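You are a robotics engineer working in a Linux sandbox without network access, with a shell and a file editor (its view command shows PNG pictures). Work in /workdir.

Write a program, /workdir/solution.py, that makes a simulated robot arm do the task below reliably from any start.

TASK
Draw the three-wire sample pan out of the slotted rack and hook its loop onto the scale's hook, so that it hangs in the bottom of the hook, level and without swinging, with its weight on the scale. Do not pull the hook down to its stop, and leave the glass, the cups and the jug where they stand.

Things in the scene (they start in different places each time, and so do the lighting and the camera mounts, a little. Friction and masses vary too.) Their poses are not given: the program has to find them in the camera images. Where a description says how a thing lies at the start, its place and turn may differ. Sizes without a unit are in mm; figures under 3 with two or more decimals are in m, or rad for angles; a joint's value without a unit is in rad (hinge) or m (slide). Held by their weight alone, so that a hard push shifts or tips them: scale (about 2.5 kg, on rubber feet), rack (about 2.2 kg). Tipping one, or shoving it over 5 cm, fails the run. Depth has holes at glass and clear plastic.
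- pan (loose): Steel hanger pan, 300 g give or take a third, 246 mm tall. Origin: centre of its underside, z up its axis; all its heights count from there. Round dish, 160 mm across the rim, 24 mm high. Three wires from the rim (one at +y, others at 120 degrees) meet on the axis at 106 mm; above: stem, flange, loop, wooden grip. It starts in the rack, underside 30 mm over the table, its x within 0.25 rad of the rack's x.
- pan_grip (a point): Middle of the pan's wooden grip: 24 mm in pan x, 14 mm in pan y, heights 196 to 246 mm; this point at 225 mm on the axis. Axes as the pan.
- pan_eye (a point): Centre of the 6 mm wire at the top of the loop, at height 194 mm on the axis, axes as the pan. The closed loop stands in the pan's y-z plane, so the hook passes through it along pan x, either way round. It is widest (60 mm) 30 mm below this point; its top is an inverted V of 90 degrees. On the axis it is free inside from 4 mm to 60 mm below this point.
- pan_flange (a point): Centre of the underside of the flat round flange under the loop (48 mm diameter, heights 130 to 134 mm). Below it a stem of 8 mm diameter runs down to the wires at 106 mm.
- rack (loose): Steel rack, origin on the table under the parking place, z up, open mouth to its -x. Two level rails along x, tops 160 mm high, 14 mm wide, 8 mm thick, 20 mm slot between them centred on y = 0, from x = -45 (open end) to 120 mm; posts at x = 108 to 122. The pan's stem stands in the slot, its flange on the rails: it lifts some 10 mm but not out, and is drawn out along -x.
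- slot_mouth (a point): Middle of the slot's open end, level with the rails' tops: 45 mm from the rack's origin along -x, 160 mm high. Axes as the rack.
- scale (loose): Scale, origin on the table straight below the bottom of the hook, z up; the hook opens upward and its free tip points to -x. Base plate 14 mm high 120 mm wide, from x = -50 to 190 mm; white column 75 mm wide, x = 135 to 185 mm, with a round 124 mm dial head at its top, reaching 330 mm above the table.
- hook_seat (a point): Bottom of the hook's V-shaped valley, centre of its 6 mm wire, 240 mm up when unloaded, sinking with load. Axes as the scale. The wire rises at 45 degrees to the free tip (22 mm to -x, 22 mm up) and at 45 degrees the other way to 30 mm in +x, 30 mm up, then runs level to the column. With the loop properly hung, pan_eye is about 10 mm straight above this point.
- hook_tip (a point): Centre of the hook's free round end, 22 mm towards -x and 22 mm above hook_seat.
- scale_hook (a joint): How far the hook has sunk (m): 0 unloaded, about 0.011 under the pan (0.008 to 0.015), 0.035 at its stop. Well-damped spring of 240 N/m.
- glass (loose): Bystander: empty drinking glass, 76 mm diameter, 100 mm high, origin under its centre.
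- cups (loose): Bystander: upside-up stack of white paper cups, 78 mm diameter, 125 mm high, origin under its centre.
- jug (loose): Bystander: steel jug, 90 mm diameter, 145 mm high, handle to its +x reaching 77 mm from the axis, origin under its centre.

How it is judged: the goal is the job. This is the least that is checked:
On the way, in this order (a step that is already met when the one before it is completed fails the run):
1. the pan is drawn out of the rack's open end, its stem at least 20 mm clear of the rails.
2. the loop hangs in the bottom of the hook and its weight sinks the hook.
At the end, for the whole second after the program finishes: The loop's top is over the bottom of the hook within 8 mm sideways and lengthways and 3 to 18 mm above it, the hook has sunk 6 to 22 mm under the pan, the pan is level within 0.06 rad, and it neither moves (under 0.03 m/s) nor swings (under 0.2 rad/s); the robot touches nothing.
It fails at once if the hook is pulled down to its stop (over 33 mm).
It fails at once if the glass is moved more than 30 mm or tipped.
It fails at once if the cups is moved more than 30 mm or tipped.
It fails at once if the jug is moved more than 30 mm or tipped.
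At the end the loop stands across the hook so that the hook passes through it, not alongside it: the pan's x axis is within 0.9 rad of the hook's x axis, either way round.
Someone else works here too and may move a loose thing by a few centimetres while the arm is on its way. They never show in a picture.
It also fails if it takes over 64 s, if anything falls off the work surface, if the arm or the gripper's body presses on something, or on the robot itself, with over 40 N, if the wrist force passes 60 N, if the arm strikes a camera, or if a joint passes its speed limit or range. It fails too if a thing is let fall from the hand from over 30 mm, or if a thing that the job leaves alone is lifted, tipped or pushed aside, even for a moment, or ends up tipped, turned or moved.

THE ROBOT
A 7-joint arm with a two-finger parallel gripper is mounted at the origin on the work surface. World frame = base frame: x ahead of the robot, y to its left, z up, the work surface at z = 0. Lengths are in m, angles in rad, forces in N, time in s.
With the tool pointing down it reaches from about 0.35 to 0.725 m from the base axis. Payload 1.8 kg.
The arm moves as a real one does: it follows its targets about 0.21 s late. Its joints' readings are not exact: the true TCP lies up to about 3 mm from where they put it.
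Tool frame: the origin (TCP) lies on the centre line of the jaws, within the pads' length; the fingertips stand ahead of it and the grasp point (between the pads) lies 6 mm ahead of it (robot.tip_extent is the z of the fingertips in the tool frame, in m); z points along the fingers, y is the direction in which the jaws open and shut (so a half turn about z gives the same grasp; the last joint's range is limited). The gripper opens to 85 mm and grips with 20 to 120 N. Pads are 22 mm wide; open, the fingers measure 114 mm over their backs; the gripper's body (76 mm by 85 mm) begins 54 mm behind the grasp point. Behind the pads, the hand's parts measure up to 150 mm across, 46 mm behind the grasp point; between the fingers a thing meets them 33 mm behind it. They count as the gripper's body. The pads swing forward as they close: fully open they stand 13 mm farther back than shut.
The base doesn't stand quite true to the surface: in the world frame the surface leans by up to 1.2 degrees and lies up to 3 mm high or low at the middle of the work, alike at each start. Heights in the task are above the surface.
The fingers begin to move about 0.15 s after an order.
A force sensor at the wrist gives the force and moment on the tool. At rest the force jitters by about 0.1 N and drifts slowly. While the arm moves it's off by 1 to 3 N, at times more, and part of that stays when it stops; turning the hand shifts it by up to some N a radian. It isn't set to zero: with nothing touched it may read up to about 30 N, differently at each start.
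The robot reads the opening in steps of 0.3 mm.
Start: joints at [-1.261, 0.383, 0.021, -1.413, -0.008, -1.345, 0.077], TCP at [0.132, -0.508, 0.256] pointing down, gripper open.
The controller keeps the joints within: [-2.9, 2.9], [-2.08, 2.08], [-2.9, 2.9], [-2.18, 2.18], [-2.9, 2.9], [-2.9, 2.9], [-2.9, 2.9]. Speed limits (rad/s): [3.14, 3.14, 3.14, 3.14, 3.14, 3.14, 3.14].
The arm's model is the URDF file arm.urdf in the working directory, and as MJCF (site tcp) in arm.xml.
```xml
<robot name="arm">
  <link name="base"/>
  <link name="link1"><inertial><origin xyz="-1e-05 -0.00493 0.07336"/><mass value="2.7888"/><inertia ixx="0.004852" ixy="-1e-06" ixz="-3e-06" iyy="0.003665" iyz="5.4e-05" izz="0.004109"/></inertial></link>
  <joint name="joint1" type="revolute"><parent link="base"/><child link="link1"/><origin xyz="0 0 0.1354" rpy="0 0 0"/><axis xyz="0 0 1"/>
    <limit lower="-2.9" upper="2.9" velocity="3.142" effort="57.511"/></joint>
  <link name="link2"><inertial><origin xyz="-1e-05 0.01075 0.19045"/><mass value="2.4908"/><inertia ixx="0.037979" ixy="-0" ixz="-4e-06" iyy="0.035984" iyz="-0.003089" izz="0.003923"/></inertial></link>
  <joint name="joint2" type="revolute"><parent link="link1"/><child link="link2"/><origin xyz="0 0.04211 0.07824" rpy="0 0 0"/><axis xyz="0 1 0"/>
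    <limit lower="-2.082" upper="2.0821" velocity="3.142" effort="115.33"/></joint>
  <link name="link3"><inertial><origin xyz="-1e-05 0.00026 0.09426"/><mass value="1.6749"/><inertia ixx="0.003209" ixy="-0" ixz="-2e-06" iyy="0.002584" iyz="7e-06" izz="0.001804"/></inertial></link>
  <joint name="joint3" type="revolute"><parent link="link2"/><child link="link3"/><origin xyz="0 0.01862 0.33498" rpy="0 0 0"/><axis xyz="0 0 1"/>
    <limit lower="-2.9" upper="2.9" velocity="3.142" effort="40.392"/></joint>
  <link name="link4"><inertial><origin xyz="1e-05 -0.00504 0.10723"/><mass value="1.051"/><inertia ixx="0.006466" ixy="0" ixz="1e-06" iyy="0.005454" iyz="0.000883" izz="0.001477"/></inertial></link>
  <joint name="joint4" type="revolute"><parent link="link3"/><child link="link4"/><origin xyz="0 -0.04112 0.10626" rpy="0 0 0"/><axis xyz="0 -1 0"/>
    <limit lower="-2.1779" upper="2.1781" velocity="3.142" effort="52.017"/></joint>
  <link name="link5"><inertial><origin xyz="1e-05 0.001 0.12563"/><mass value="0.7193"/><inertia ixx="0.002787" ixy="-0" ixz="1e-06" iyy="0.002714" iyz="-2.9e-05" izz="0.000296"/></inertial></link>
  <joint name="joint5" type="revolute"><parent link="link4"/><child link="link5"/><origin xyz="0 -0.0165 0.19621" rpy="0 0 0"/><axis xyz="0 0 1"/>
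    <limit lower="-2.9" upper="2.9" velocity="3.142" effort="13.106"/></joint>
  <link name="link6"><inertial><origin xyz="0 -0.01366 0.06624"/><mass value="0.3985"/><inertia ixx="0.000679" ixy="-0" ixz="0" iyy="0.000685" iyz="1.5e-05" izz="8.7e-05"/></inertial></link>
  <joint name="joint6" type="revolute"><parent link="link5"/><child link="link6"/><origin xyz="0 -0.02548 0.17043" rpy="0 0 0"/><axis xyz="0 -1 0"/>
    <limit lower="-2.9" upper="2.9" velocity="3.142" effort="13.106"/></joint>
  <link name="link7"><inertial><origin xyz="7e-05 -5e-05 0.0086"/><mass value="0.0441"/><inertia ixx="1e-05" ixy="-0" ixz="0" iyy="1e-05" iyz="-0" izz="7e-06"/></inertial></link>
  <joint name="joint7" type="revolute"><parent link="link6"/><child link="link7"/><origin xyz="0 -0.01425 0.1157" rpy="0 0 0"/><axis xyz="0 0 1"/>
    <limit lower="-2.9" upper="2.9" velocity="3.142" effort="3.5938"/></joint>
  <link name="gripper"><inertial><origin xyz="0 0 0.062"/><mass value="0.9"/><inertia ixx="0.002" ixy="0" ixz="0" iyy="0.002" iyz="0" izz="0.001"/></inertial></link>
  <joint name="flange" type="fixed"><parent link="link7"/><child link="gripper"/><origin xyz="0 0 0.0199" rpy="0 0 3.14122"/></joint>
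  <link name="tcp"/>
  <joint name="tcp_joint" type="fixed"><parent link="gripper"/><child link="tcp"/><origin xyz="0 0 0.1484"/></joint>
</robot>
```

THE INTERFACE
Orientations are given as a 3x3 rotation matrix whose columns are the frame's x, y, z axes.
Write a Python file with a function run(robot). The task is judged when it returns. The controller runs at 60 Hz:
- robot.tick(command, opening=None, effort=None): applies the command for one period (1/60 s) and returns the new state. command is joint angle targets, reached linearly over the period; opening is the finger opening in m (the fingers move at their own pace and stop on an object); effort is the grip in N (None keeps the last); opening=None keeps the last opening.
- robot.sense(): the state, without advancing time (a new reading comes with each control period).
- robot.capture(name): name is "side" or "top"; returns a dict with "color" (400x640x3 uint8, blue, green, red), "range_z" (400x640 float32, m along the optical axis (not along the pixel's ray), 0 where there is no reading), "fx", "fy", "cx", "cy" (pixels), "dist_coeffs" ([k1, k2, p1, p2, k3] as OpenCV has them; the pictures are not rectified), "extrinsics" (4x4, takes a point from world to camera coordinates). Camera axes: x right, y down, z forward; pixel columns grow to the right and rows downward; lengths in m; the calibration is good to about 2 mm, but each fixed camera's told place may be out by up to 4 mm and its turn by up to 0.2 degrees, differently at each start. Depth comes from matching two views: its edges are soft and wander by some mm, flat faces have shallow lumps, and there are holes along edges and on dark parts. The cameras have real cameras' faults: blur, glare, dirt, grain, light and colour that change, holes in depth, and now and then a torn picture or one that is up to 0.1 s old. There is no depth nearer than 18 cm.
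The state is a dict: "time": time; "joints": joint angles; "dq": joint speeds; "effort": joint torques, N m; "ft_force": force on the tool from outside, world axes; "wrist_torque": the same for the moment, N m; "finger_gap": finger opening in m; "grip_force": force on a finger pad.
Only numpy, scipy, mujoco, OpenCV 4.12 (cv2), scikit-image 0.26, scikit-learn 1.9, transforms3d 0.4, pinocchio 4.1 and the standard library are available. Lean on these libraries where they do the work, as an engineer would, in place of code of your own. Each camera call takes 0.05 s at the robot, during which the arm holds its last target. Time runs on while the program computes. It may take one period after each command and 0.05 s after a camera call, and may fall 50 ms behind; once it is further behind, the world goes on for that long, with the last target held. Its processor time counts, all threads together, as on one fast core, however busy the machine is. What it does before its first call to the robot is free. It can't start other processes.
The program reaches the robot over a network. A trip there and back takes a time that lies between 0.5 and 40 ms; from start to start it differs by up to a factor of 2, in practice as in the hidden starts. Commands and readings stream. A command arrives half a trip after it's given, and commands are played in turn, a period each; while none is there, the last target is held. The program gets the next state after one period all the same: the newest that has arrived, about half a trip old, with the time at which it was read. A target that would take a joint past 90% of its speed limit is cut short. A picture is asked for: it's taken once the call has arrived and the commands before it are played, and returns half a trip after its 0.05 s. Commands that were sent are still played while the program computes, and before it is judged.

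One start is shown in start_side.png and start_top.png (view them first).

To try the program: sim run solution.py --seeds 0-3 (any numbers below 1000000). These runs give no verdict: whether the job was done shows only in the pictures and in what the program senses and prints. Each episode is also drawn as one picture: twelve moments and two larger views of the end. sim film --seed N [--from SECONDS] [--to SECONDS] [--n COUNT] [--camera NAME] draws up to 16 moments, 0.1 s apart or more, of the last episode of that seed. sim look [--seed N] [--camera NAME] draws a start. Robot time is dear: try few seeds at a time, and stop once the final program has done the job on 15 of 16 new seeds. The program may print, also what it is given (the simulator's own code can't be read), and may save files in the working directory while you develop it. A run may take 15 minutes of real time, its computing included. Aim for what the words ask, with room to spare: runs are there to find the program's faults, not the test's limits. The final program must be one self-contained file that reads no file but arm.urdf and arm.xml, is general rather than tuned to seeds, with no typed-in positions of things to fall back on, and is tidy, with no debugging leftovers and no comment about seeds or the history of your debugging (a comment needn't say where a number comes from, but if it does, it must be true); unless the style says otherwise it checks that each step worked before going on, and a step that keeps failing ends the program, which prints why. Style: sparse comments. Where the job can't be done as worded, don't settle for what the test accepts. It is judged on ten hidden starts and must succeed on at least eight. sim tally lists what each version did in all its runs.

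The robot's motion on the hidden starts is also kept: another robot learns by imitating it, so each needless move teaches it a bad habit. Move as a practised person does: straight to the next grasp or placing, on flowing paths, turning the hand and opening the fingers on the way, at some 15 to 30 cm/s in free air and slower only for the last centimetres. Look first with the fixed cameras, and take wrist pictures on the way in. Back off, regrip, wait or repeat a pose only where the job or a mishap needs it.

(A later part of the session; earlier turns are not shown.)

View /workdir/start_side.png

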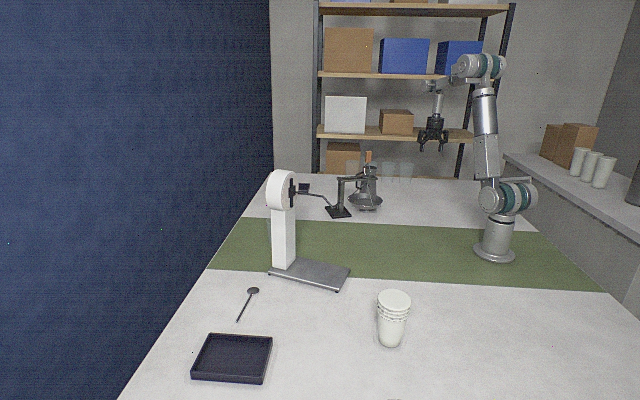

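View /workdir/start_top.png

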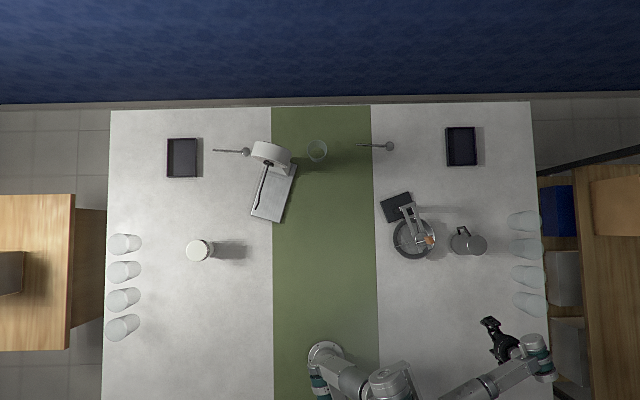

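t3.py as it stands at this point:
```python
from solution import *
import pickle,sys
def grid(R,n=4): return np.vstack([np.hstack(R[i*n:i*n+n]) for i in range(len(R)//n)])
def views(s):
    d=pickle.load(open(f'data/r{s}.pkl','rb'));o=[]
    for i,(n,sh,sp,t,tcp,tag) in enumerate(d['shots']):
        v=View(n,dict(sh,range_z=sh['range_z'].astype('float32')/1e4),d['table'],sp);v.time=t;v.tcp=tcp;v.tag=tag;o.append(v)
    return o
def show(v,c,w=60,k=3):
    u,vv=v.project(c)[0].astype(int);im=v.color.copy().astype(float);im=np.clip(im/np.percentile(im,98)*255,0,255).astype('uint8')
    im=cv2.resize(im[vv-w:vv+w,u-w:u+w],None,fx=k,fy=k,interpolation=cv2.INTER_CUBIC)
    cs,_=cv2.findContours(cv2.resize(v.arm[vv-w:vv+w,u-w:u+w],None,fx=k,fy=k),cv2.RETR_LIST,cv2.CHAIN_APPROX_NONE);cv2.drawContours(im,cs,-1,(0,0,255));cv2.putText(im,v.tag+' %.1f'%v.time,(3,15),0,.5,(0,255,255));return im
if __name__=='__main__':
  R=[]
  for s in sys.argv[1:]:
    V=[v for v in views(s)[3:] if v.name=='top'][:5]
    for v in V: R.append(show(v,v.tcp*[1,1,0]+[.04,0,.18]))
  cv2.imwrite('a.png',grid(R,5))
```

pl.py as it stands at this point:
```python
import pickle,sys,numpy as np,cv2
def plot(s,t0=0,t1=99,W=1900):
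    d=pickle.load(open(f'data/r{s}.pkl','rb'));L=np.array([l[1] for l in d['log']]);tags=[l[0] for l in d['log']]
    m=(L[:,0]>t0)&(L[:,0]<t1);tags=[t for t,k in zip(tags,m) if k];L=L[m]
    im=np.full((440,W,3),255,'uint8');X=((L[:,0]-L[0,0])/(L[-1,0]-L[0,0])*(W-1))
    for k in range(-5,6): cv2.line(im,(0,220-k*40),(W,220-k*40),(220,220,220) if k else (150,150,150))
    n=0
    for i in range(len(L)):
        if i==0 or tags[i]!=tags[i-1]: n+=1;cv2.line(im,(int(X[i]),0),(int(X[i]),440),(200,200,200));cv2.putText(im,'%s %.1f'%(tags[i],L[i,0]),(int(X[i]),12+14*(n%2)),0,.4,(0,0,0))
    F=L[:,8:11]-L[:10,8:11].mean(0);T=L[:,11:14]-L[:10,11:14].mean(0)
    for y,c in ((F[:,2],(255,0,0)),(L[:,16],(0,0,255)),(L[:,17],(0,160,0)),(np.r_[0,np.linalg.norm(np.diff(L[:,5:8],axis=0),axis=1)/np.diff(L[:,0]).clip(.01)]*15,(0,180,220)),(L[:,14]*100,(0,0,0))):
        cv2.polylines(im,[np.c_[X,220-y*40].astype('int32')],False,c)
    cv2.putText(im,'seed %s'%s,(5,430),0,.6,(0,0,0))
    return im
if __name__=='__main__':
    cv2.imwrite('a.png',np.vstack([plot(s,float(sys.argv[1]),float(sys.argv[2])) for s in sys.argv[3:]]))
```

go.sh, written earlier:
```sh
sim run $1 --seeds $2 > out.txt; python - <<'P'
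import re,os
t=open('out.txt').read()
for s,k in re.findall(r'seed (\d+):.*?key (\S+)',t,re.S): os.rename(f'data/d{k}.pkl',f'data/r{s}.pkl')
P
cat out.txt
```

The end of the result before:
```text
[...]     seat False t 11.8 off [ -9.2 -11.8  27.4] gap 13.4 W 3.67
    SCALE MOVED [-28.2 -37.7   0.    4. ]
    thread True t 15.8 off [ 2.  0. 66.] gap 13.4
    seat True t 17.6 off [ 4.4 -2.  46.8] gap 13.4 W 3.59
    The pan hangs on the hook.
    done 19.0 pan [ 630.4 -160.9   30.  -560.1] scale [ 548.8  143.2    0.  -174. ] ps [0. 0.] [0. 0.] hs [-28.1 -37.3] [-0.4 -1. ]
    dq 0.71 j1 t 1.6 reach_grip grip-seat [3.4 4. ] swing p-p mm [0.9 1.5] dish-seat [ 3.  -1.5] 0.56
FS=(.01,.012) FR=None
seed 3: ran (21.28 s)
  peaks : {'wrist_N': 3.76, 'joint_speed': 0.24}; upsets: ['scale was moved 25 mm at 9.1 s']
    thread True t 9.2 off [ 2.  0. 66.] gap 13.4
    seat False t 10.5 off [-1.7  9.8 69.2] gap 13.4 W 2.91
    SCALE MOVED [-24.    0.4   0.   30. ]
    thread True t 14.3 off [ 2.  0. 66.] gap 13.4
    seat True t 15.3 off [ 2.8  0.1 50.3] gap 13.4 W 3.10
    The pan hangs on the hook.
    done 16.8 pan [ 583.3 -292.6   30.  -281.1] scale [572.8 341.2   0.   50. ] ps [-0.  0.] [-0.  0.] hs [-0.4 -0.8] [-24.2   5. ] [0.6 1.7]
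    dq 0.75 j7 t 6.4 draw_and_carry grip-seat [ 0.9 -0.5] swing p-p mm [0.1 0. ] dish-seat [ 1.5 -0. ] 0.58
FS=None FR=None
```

```bash
cd /workdir; rm data/r*; cat solution.py dev.py > e2.py; bash go.sh e2.py 13,100-110
```

```text
seed 13: ran (21.8 s)
  peaks : {'wrist_N': 4.64, 'joint_speed': 0.23}; upsets: ['scale was moved 32 mm at 9.4 s']
    thread True t 8.7 off [ 2.  0. 66.] gap 13.4
    seat False t 10.7 off [ 1.2 -0.4 27.3] gap 13.4 W 3.69
    SCALE MOVED [-16.5 -28.7   0.   16. ]
    thread True t 14.6 off [ 2. -0. 66.] gap 13.4
    seat True t 16.2 off [-1.3 -1.1 47.8] gap 13.4 W 3.68
    The pan hangs on the hook.
    done 17.6 pan [ 630.4 -160.9   30.  -560.1] scale [ 554.4  142.2    0.  -172. ] ps [0. 0.] [0. 0.] hs [0.4 1.2] [-15.9 -25.5] [-1.8  2.4]
    dq 0.71 j1 t 1.6 reach_grip grip-seat [-1.7  3.4] swing p-p mm [0.7 0.9] dish-seat [-2.1 -1.5] 0.56
seed 100: ran (16.77 s)
  peaks : {'wrist_N': 4.35, 'joint_speed': 0.27}
    thread True t 9.5 off [ 2.  0. 66.] gap 13.4
    seat True t 11.2 off [-2.4  2.2 50.7] gap 13.4 W 3.34
    The pan hangs on the hook.
    done 12.6 pan [651.8 141.3  30.  361.4] scale [ 500.4 -231.5    0.  -318. ] ps [-0. -0.] [-0. -0.] hs [-0.4 -1. ] [ 2.3 -0.4]
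    dq 0.84 j1 t 1.6 reach_grip grip-seat [ 0.8 -2.3] swing p-p mm [1.  1.7] dish-seat [0.3 0.3] 0.40
seed 101: ran (16.94 s)
  peaks : {'wrist_N': 4.05, 'joint_speed': 0.26}
    thread True t 8.9 off [ 2. -0. 66.] gap 13.4
    seat True t 10.9 off [ 1.7  2.  46.6] gap 13.4 W 3.69
    The pan hangs on the hook.
    done 12.4 pan [ 605.9 -243.8   30.  -113.8] scale [626.4 248.7   0.   60. ] ps [ 0. -0.] [ 0. -0.] hs [1.3 0.1] [1.2 1.3]
    dq 0.81 j7 t 6.7 draw_and_carry grip-seat [-1.5  3.1] swing p-p mm [0.1 0.1] dish-seat [ 1.5 -1.5] 0.55
seed 102: ran (17.98 s)
  peaks : {'wrist_N': 3.94, 'joint_speed': 0.3}
    thread True t 10.3 off [ 2.  0. 66.] gap 13.4
    seat True t 11.9 off [ 1.8 -4.2 50. ] gap 13.4 W 2.88
    The pan hangs on the hook.
    done 13.4 pan [603.4 247.4  30.  192. ] scale [ 661.5 -278.3    0.  -142. ] ps [0. 0.] [0. 0.] hs [ 0.2 -1.2] [ 1.9 -2.3]
    dq 0.94 j1 t 2.2 reach_grip grip-seat [0.3 3.9] swing p-p mm [0.9 2.6] dish-seat [ 2.1 -0.6] 0.43
seed 103: ran (16.74 s)
  peaks : {'wrist_N': 3.56, 'joint_speed': 0.34}
    thread True t 8.5 off [ 2.  0. 66.] gap 13.4
    seat True t 10.8 off [ 2.6 -6.9 50.1] gap 13.4 W 2.18
    The pan hangs on the hook.
    done 12.3 pan [ 441.9 -224.7   30.    77.7] scale [560.6 205.7   0.  244. ] ps [ 0. -0.] [ 0. -0.] hs [0.8 0.5] [-0.2  1.6]
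    dq 1.07 j7 t 6.5 draw_and_carry grip-seat [2.7 8. ] swing p-p mm [0.8 2. ] dish-seat [ 0.6 -0.6] 0.57
seed 104: ran (16.83 s)
  peaks : {'wrist_N': 3.89, 'joint_speed': 0.32}
    thread True t 9.8 off [ 2.  0. 66.] gap 13.4
    seat True t 11.1 off [ 1.7 -0.  48.8] gap 13.4 W 2.60
    The pan hangs on the hook.
    done 12.6 pan [552.3 208.7  30.   55.3] scale [ 590.1 -213.3    0.  -258. ] ps [-0. -0.] [-0. -0.] hs [1.5 0.3] [-0.1  0.7]
    dq 1.01 j1 t 2.1 reach_grip grip-seat [2.2 3.1] swing p-p mm [0.7 0.7] dish-seat [0.6 3.6] 0.40
seed 105: ran (18.48 s)
  peaks : {'wrist_N': 3.44, 'joint_speed': 0.39}
    thread True t 10.0 off [ 2. -0. 66.] gap 13.4
    seat True t 12.7 off [-0.9 -5.  49.1] gap 13.4 W 2.74
    The pan hangs on the hook.
    done 14.2 pan [ 549.3  265.    30.  -115.3] scale [ 595.3 -159.6    0.    -6. ] ps [ 0. -0.] [ 0. -0.] hs [ 1.  -0.9] [ 0.6 -1.1]
    dq 1.21 j7 t 8.1 draw_and_carry grip-seat [-0.4  2. ] swing p-p mm [0.2 0.1] dish-seat [ 1.2 -2.4] 0.38
seed 106: ran (16.32 s)
  peaks : {'wrist_N': 2.77, 'joint_speed': 0.36}
    thread True t 8.5 off [ 2. -0. 66.] gap 13.4
    seat True t 10.6 off [-0.4  1.  53.5] gap 13.4 W 2.30
    The pan hangs on the hook.
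    done 12.1 pan [ 525.4 -302.    30.    40.1] scale [555.3 165.3   0.  -28. ] ps [0. 0.] [0. 0.] hs [-2.1  2.3] [0.5 2.9]
    dq 1.13 j7 t 6.0 draw_and_carry grip-seat [-1. -1.] swing p-p mm [0.3 1.1] dish-seat [-0.9 -0.6] 0.64
seed 107: ran (17.44 s)
  peaks : {'wrist_N': 4.25, 'joint_speed': 0.3}
    thread True t 9.8 off [ 2. -0. 66.] gap 13.4
    seat True t 11.7 off [-1.6  1.  44.8] gap 13.4 W 3.70
    The pan hangs on the hook.
    done 13.2 pan [614.4 111.7  30.  113.7] scale [ 506.  -352.6    0.   158. ] ps [0. 0.] [0. 0.] hs [-1.5 -1.3] [ 0.2 -2. ]
    dq 0.92 j7 t 7.8 draw_and_carry grip-seat [ 0.2 -0.2] swing p-p mm [0.3 1.7] dish-seat [ 0.  -2.1] 0.46
seed 108: ran (17.94 s)
  peaks : {'wrist_N': 4.22, 'joint_speed': 0.28}
    thread True t 10.0 off [ 2. -0. 66.] gap 13.4
    seat True t 12.1 off [-0.8 -1.3 49.1] gap 13.4 W 3.46
    The pan hangs on the hook.
    done 13.6 pan [647.9 169.2  30.  233.8] scale [ 522.8 -297.2    0.   -94. ] ps [0. 0.] [0. 0.] hs [-1.3 -0.5] [-0.4 -2.6]
    dq 0.88 j1 t 1.6 reach_grip grip-seat [ 0.7 -0.7] swing p-p mm [0.3 0.7] dish-seat [-0.9 -2.1] 0.45
seed 109: ran (15.82 s)
  peaks : {'wrist_N': 2.95, 'joint_speed': 0.47}
    thread True t 8.7 off [ 2. -0. 66.] gap 13.4
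    seat True t 10.2 off [ 2.4  1.3 54.2] gap 13.4 W 2.78
    The pan hangs on the hook.
    done 11.7 pan [ 510.6 -216.    30.   102.1] scale [ 537.6  211.5    0.  -124. ] ps [-0. -0.] [-0. -0.] hs [ 1.4 -0.5] [ 0.  -2.1]
    dq 1.46 j7 t 6.4 draw_and_carry grip-seat [ 2.3 -1.5] swing p-p mm [0.5 2.1] dish-seat [ 2.4 -0.9] 0.60
seed 110: ran (16.32 s)
  peaks : {'wrist_N': 3.74, 'joint_speed': 0.36}
    thread True t 9.1 off [ 2.  0. 66.] gap 13.4
    seat True t 10.4 off [ 4.1  0.2 49.5] gap 13.4 W 3.45
    The pan hangs on the hook.
    done 11.9 pan [ 538.7 -344.8   30.   -52.2] scale [518.7 248.    0.    6. ] ps [0. 0.] [0. 0.] hs [1.  1.4] [ 0.5 -1.5]
    dq 1.11 j7 t 6.8 draw_and_carry grip-seat [0.8 0.6] swing p-p mm [0.1 0. ] dish-seat [ 0.9 -0. ] 0.57
12 run
```

```bash
cd /workdir; python - <<'E'
from t3 import *
R=[]
for s in (103,102,109,104):
    V=views(s);sc=Scene(V[2]).scale
    for v in V[-2:]:
        im=show(v,sc[:3]+[.03,0,.17],45,5);c=v.project(sc[:3]+[.03,0,.17])[0].astype(int)
        for q in v.project(place([(0,0,.044+h) for h in (0,.106,.134,.194,.246)],sc)): cv2.circle(im,tuple(np.round((q-c+45+.5)*5-.5).astype(int).tolist()),2,(0,255,0),-1)
        R.append(im)
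cv2.imwrite('b.png',grid(R,4))
E
python pl.py 8 15 103 102 109 105
```

View /workdir/b.png

View /workdir/a.png

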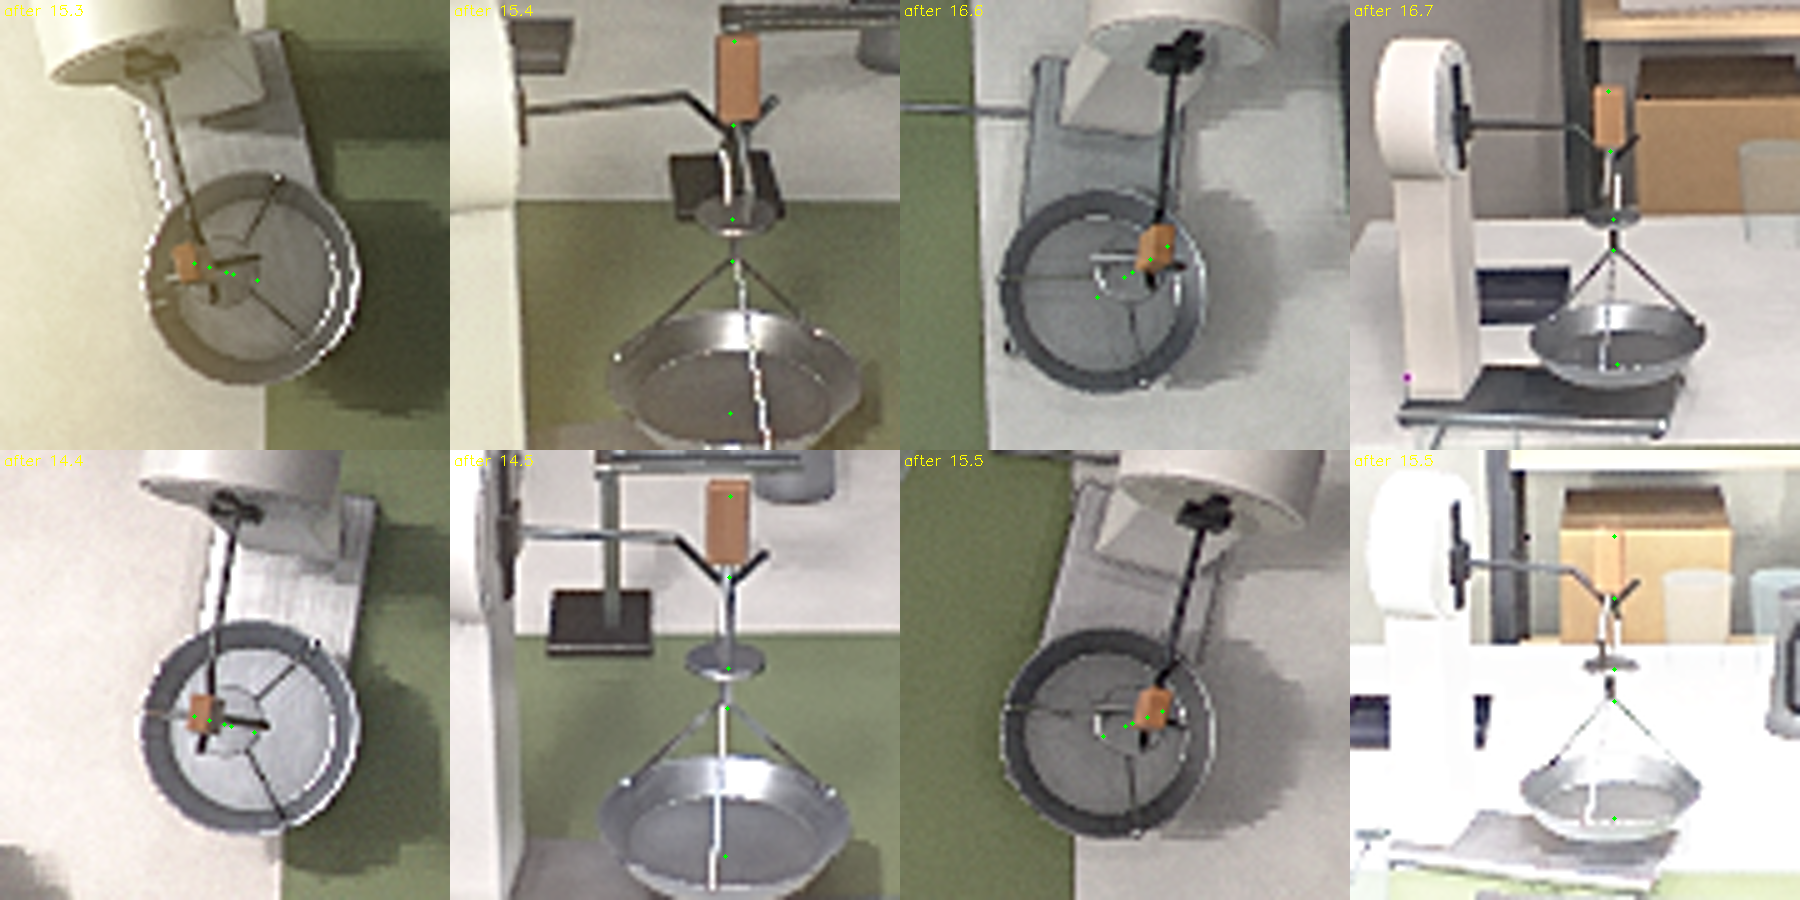

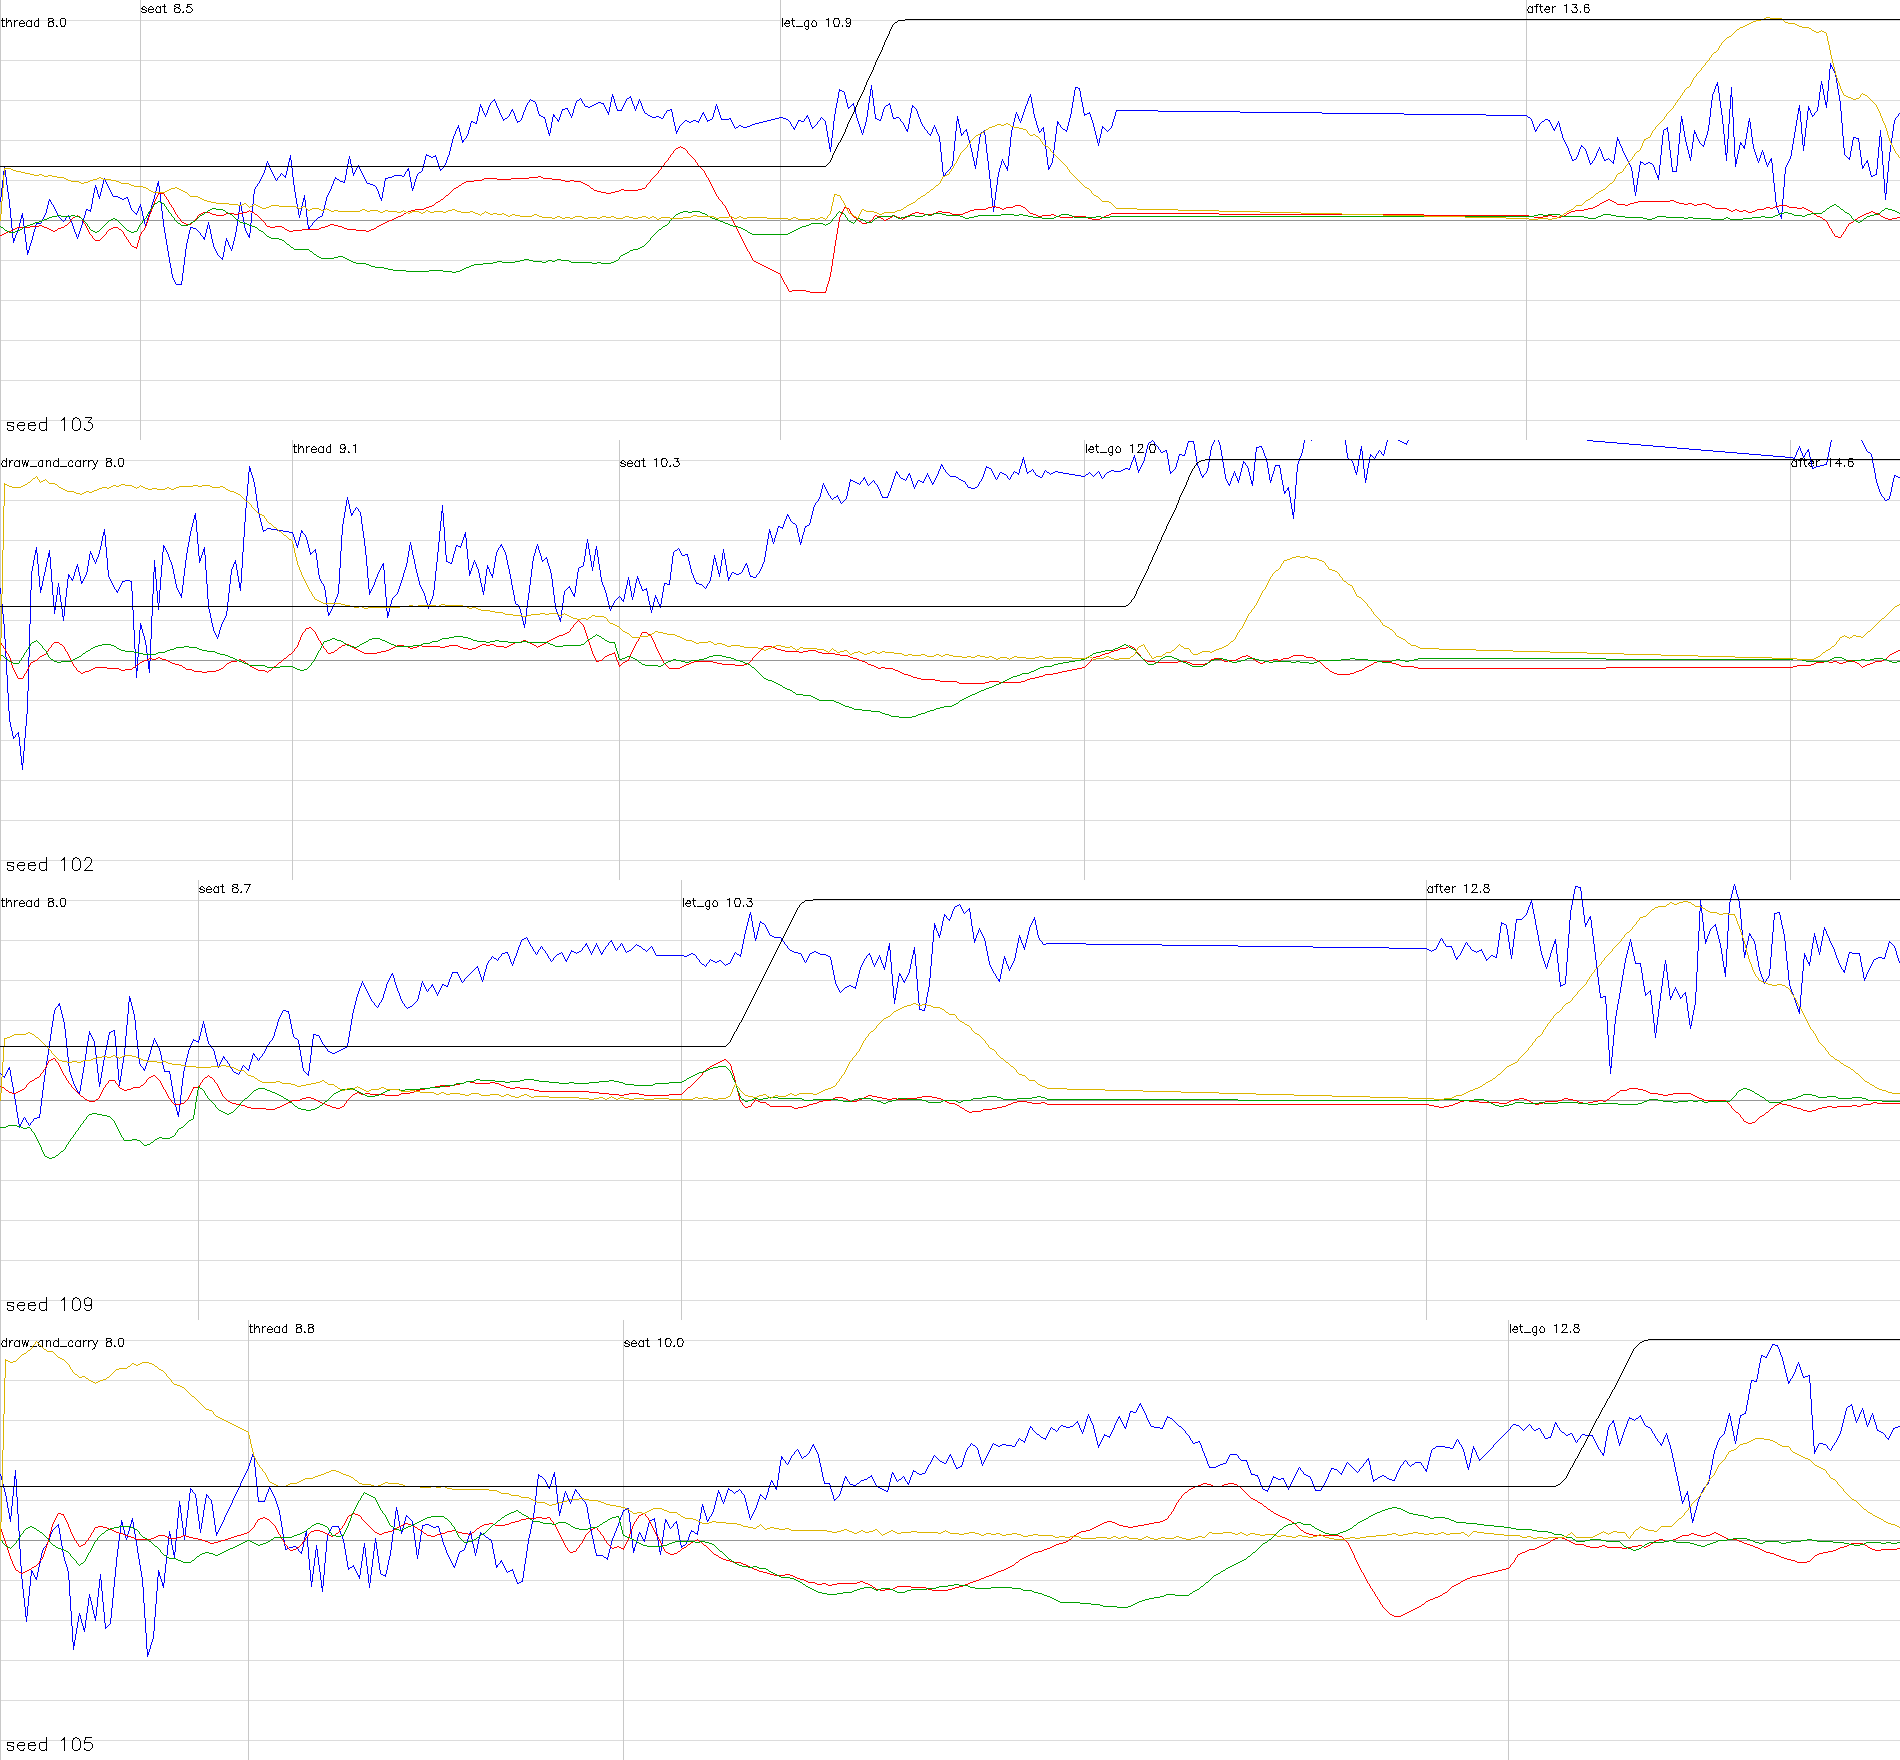

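```bash
cd /workdir; python - <<'E'
from t3 import *
R=[]
for s in (103,109):
    V=views(s);sc=Scene(V[2]).scale
    T=[v for v in V if v.name=='top']
    for v in (T[1],T[-3],T[-2],T[-1]):
        P=sc[:3]+[0,0,.22];im=show(v,P,16,14);c=v.project(P)[0].astype(int)
        for q in v.project(place([(0,0,.044+h) for h in (.106,.134,.194,.246)]+[(0,y,.208) for y in (-.03,.03)],sc)): cv2.circle(im,tuple(np.round((q-c+16+.5)*14-.5).astype(int).tolist()),3,(0,255,0),-1)
        R.append(im)
cv2.imwrite('b.png',grid(R,4))
E
cat > sw.py <<'E'

_run=run;_lg=let_go;G={}
def let_go(arm): G['arm']=arm;G['h']=arm.pose.copy();_lg(arm)
def run(robot):
    np.set_printoptions(precision=1,suppress=True,linewidth=250)
    _run(robot);arm=G['arm'];t0=arm.state['time'];p=G['h']*[1,1,0,1]+[0,0,.044,0];R=[]
    for i in range(70):
        v=arm.look();q,m=v.refine(RIM,p,(.006,.006,0,0),13);R.append((arm.state['time']-t0,*local(q,p)[:2]*1e3))
    R=np.array(R);print(R[-1,0]);print(R[:,1]-R[:,1].mean());print(R[:,2]-R[:,2].mean())
E
cat solution.py sw.py > g1.py; sim run g1.py --seeds 102,103,109 | grep -v drawn
```

View /workdir/b.png

```text
seed 102: ran (19.89 s)
  peaks (forces smoothed over 0.04 s; joint_speed as a share of its limit): {'wrist_N': 3.94, 'joint_speed': 0.3}
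  printed:
    The pan hangs on the hook.
    5.200000000000001
    [-0.3  0.   0.   0.   0.  -0.3  0.2  0.2 -0.3  0.   0.   0.   0.   0.   0.3  0.   0.   0.6 -0.3 -0.3  0.6  0.  -0.6  0.6 -0.3  0.   0.  -0.3  0.   0.2  0.6  0.   0.   0.   0.   0.  -0.3 -0.3 -0.3 -0.3  0.   0.   0.   0.   0.   0.   0.  -0.3  0.3
     -0.3 -0.3 -0.3  0.   0.   0.  -0.3  0.  -0.3 -0.3 -0.3  0.  -0.3 -0.3 -0.3  0.   0.6 -0.3  0.   0.6  0. ]
    [-3.2 -2.6 -1.6 -0.6  0.4  1.5  2.1  2.1  1.5  0.4 -0.6 -1.6 -1.6 -1.6 -1.2 -0.6  0.4  1.1  1.5  1.5  1.1  0.4 -0.6 -0.9 -1.5 -1.6 -0.6 -0.2  0.4  1.1  1.1  1.4  0.4  0.4 -0.6 -0.6 -0.9 -0.9 -0.3 -0.2  0.4  0.4  0.4  0.4  0.4  0.4  0.4 -0.2 -0.2
     -0.2 -0.2 -0.2  0.4  0.4  0.4 -0.2  0.4 -0.2 -0.2 -0.2  0.4 -0.2 -0.2 -0.2  0.4  0.4 -0.2  0.4  0.4  0.4]
seed 103: ran (19.39 s)
  peaks (forces smoothed over 0.04 s; joint_speed as a share of its limit): {'wrist_N': 3.56, 'joint_speed': 0.34}
  printed:
    The pan hangs on the hook.
    5.791699999999999
    [-0.   0.1  0.3 -0.2 -0.2  0.7  0.7 -0.2  0.1  0.4  0.1  0.1  0.1  0.1 -0.2 -0.2 -0.2 -0.2 -0.2  0.1  0.4  0.4  0.1  0.1 -0.2 -0.2 -0.2 -0.2 -0.2 -0.2 -0.2  0.1  0.1 -0.2  0.1  0.1  0.1  0.1 -0.2 -0.2  0.1  0.1  0.1  0.1 -0.2  0.1  0.1 -0.2  0.1
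      0.1  0.1  0.1  0.1 -0.2  0.1  0.1  0.1  0.1  0.1  0.1  0.1  0.1  0.1  0.1  0.1  0.1  0.1  0.1  0.1 -0.2]
    [-1.8 -1.8 -0.8  0.4  0.4  0.4  0.4  0.4  0.1 -0.8 -1.4 -1.4 -1.4  0.1  0.4  0.4  0.4  0.4  0.4  0.1 -0.5 -0.8 -0.5  0.1  0.4  0.4  0.4  0.4  0.4  0.4  0.4  0.1  0.1  0.4  0.1  0.1  0.1  0.1  0.4  0.4  0.1  0.1  0.1  0.1  0.4  0.1  0.1  0.4  0.1
      0.1  0.1  0.1  0.1  0.4  0.1  0.1  0.1  0.1  0.1  0.1  0.1  0.1  0.1  0.1  0.1  0.1  0.1  0.1  0.1  0.4]
seed 109: ran (17.82 s)
  peaks (forces smoothed over 0.04 s; joint_speed as a share of its limit): {'wrist_N': 2.95, 'joint_speed': 0.47}
  printed:
    The pan hangs on the hook.
    4.841599999999998
    [-0.2 -0.4  0.1 -0.8 -0.8 -0.8 -0.8  0.4 -0.2  0.1  0.1 -0.7  0.1 -0.1 -0.8 -0.8 -0.8 -0.8 -0.4 -0.8 -0.2 -0.2 -0.8 -0.4  0.4 -0.8 -0.8 -0.8  0.5  0.4 -0.4 -0.4  0.2  0.4 -0.7  0.5 -0.1  0.5  0.5  0.5  0.5 -0.1  0.5  0.5  0.5  0.5  0.5  0.5 -0.7
      0.5  0.5  0.5  0.5 -0.4 -0.1  0.5  0.5  0.5  0.5  0.5  0.5  0.5  0.5  0.5  0.5  0.5  0.5 -0.1  0.5  0.5]
    [ 2.6  1.3 -0.1 -1.7 -1.7 -1.7 -1.7  0.   1.6  2.   2.   1.6  0.7 -0.6 -0.7 -1.7 -0.7 -0.7  0.3  1.3  1.6  1.6  1.3  0.3  0.  -0.7 -0.7 -0.7 -0.3  0.   0.3  0.3  0.6  0.   0.  -0.3  0.  -0.3 -0.3 -0.3 -0.3  0.  -0.3 -0.3 -0.3 -0.3 -0.3 -0.3  0.
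     -0.3 -0.3 -0.3 -0.3  0.3  0.  -0.3 -0.3 -0.3 -0.3 -0.3 -0.3 -0.3 -0.3 -0.3 -0.3 -0.3 -0.3  0.  -0.3 -0.3]
3 run
```

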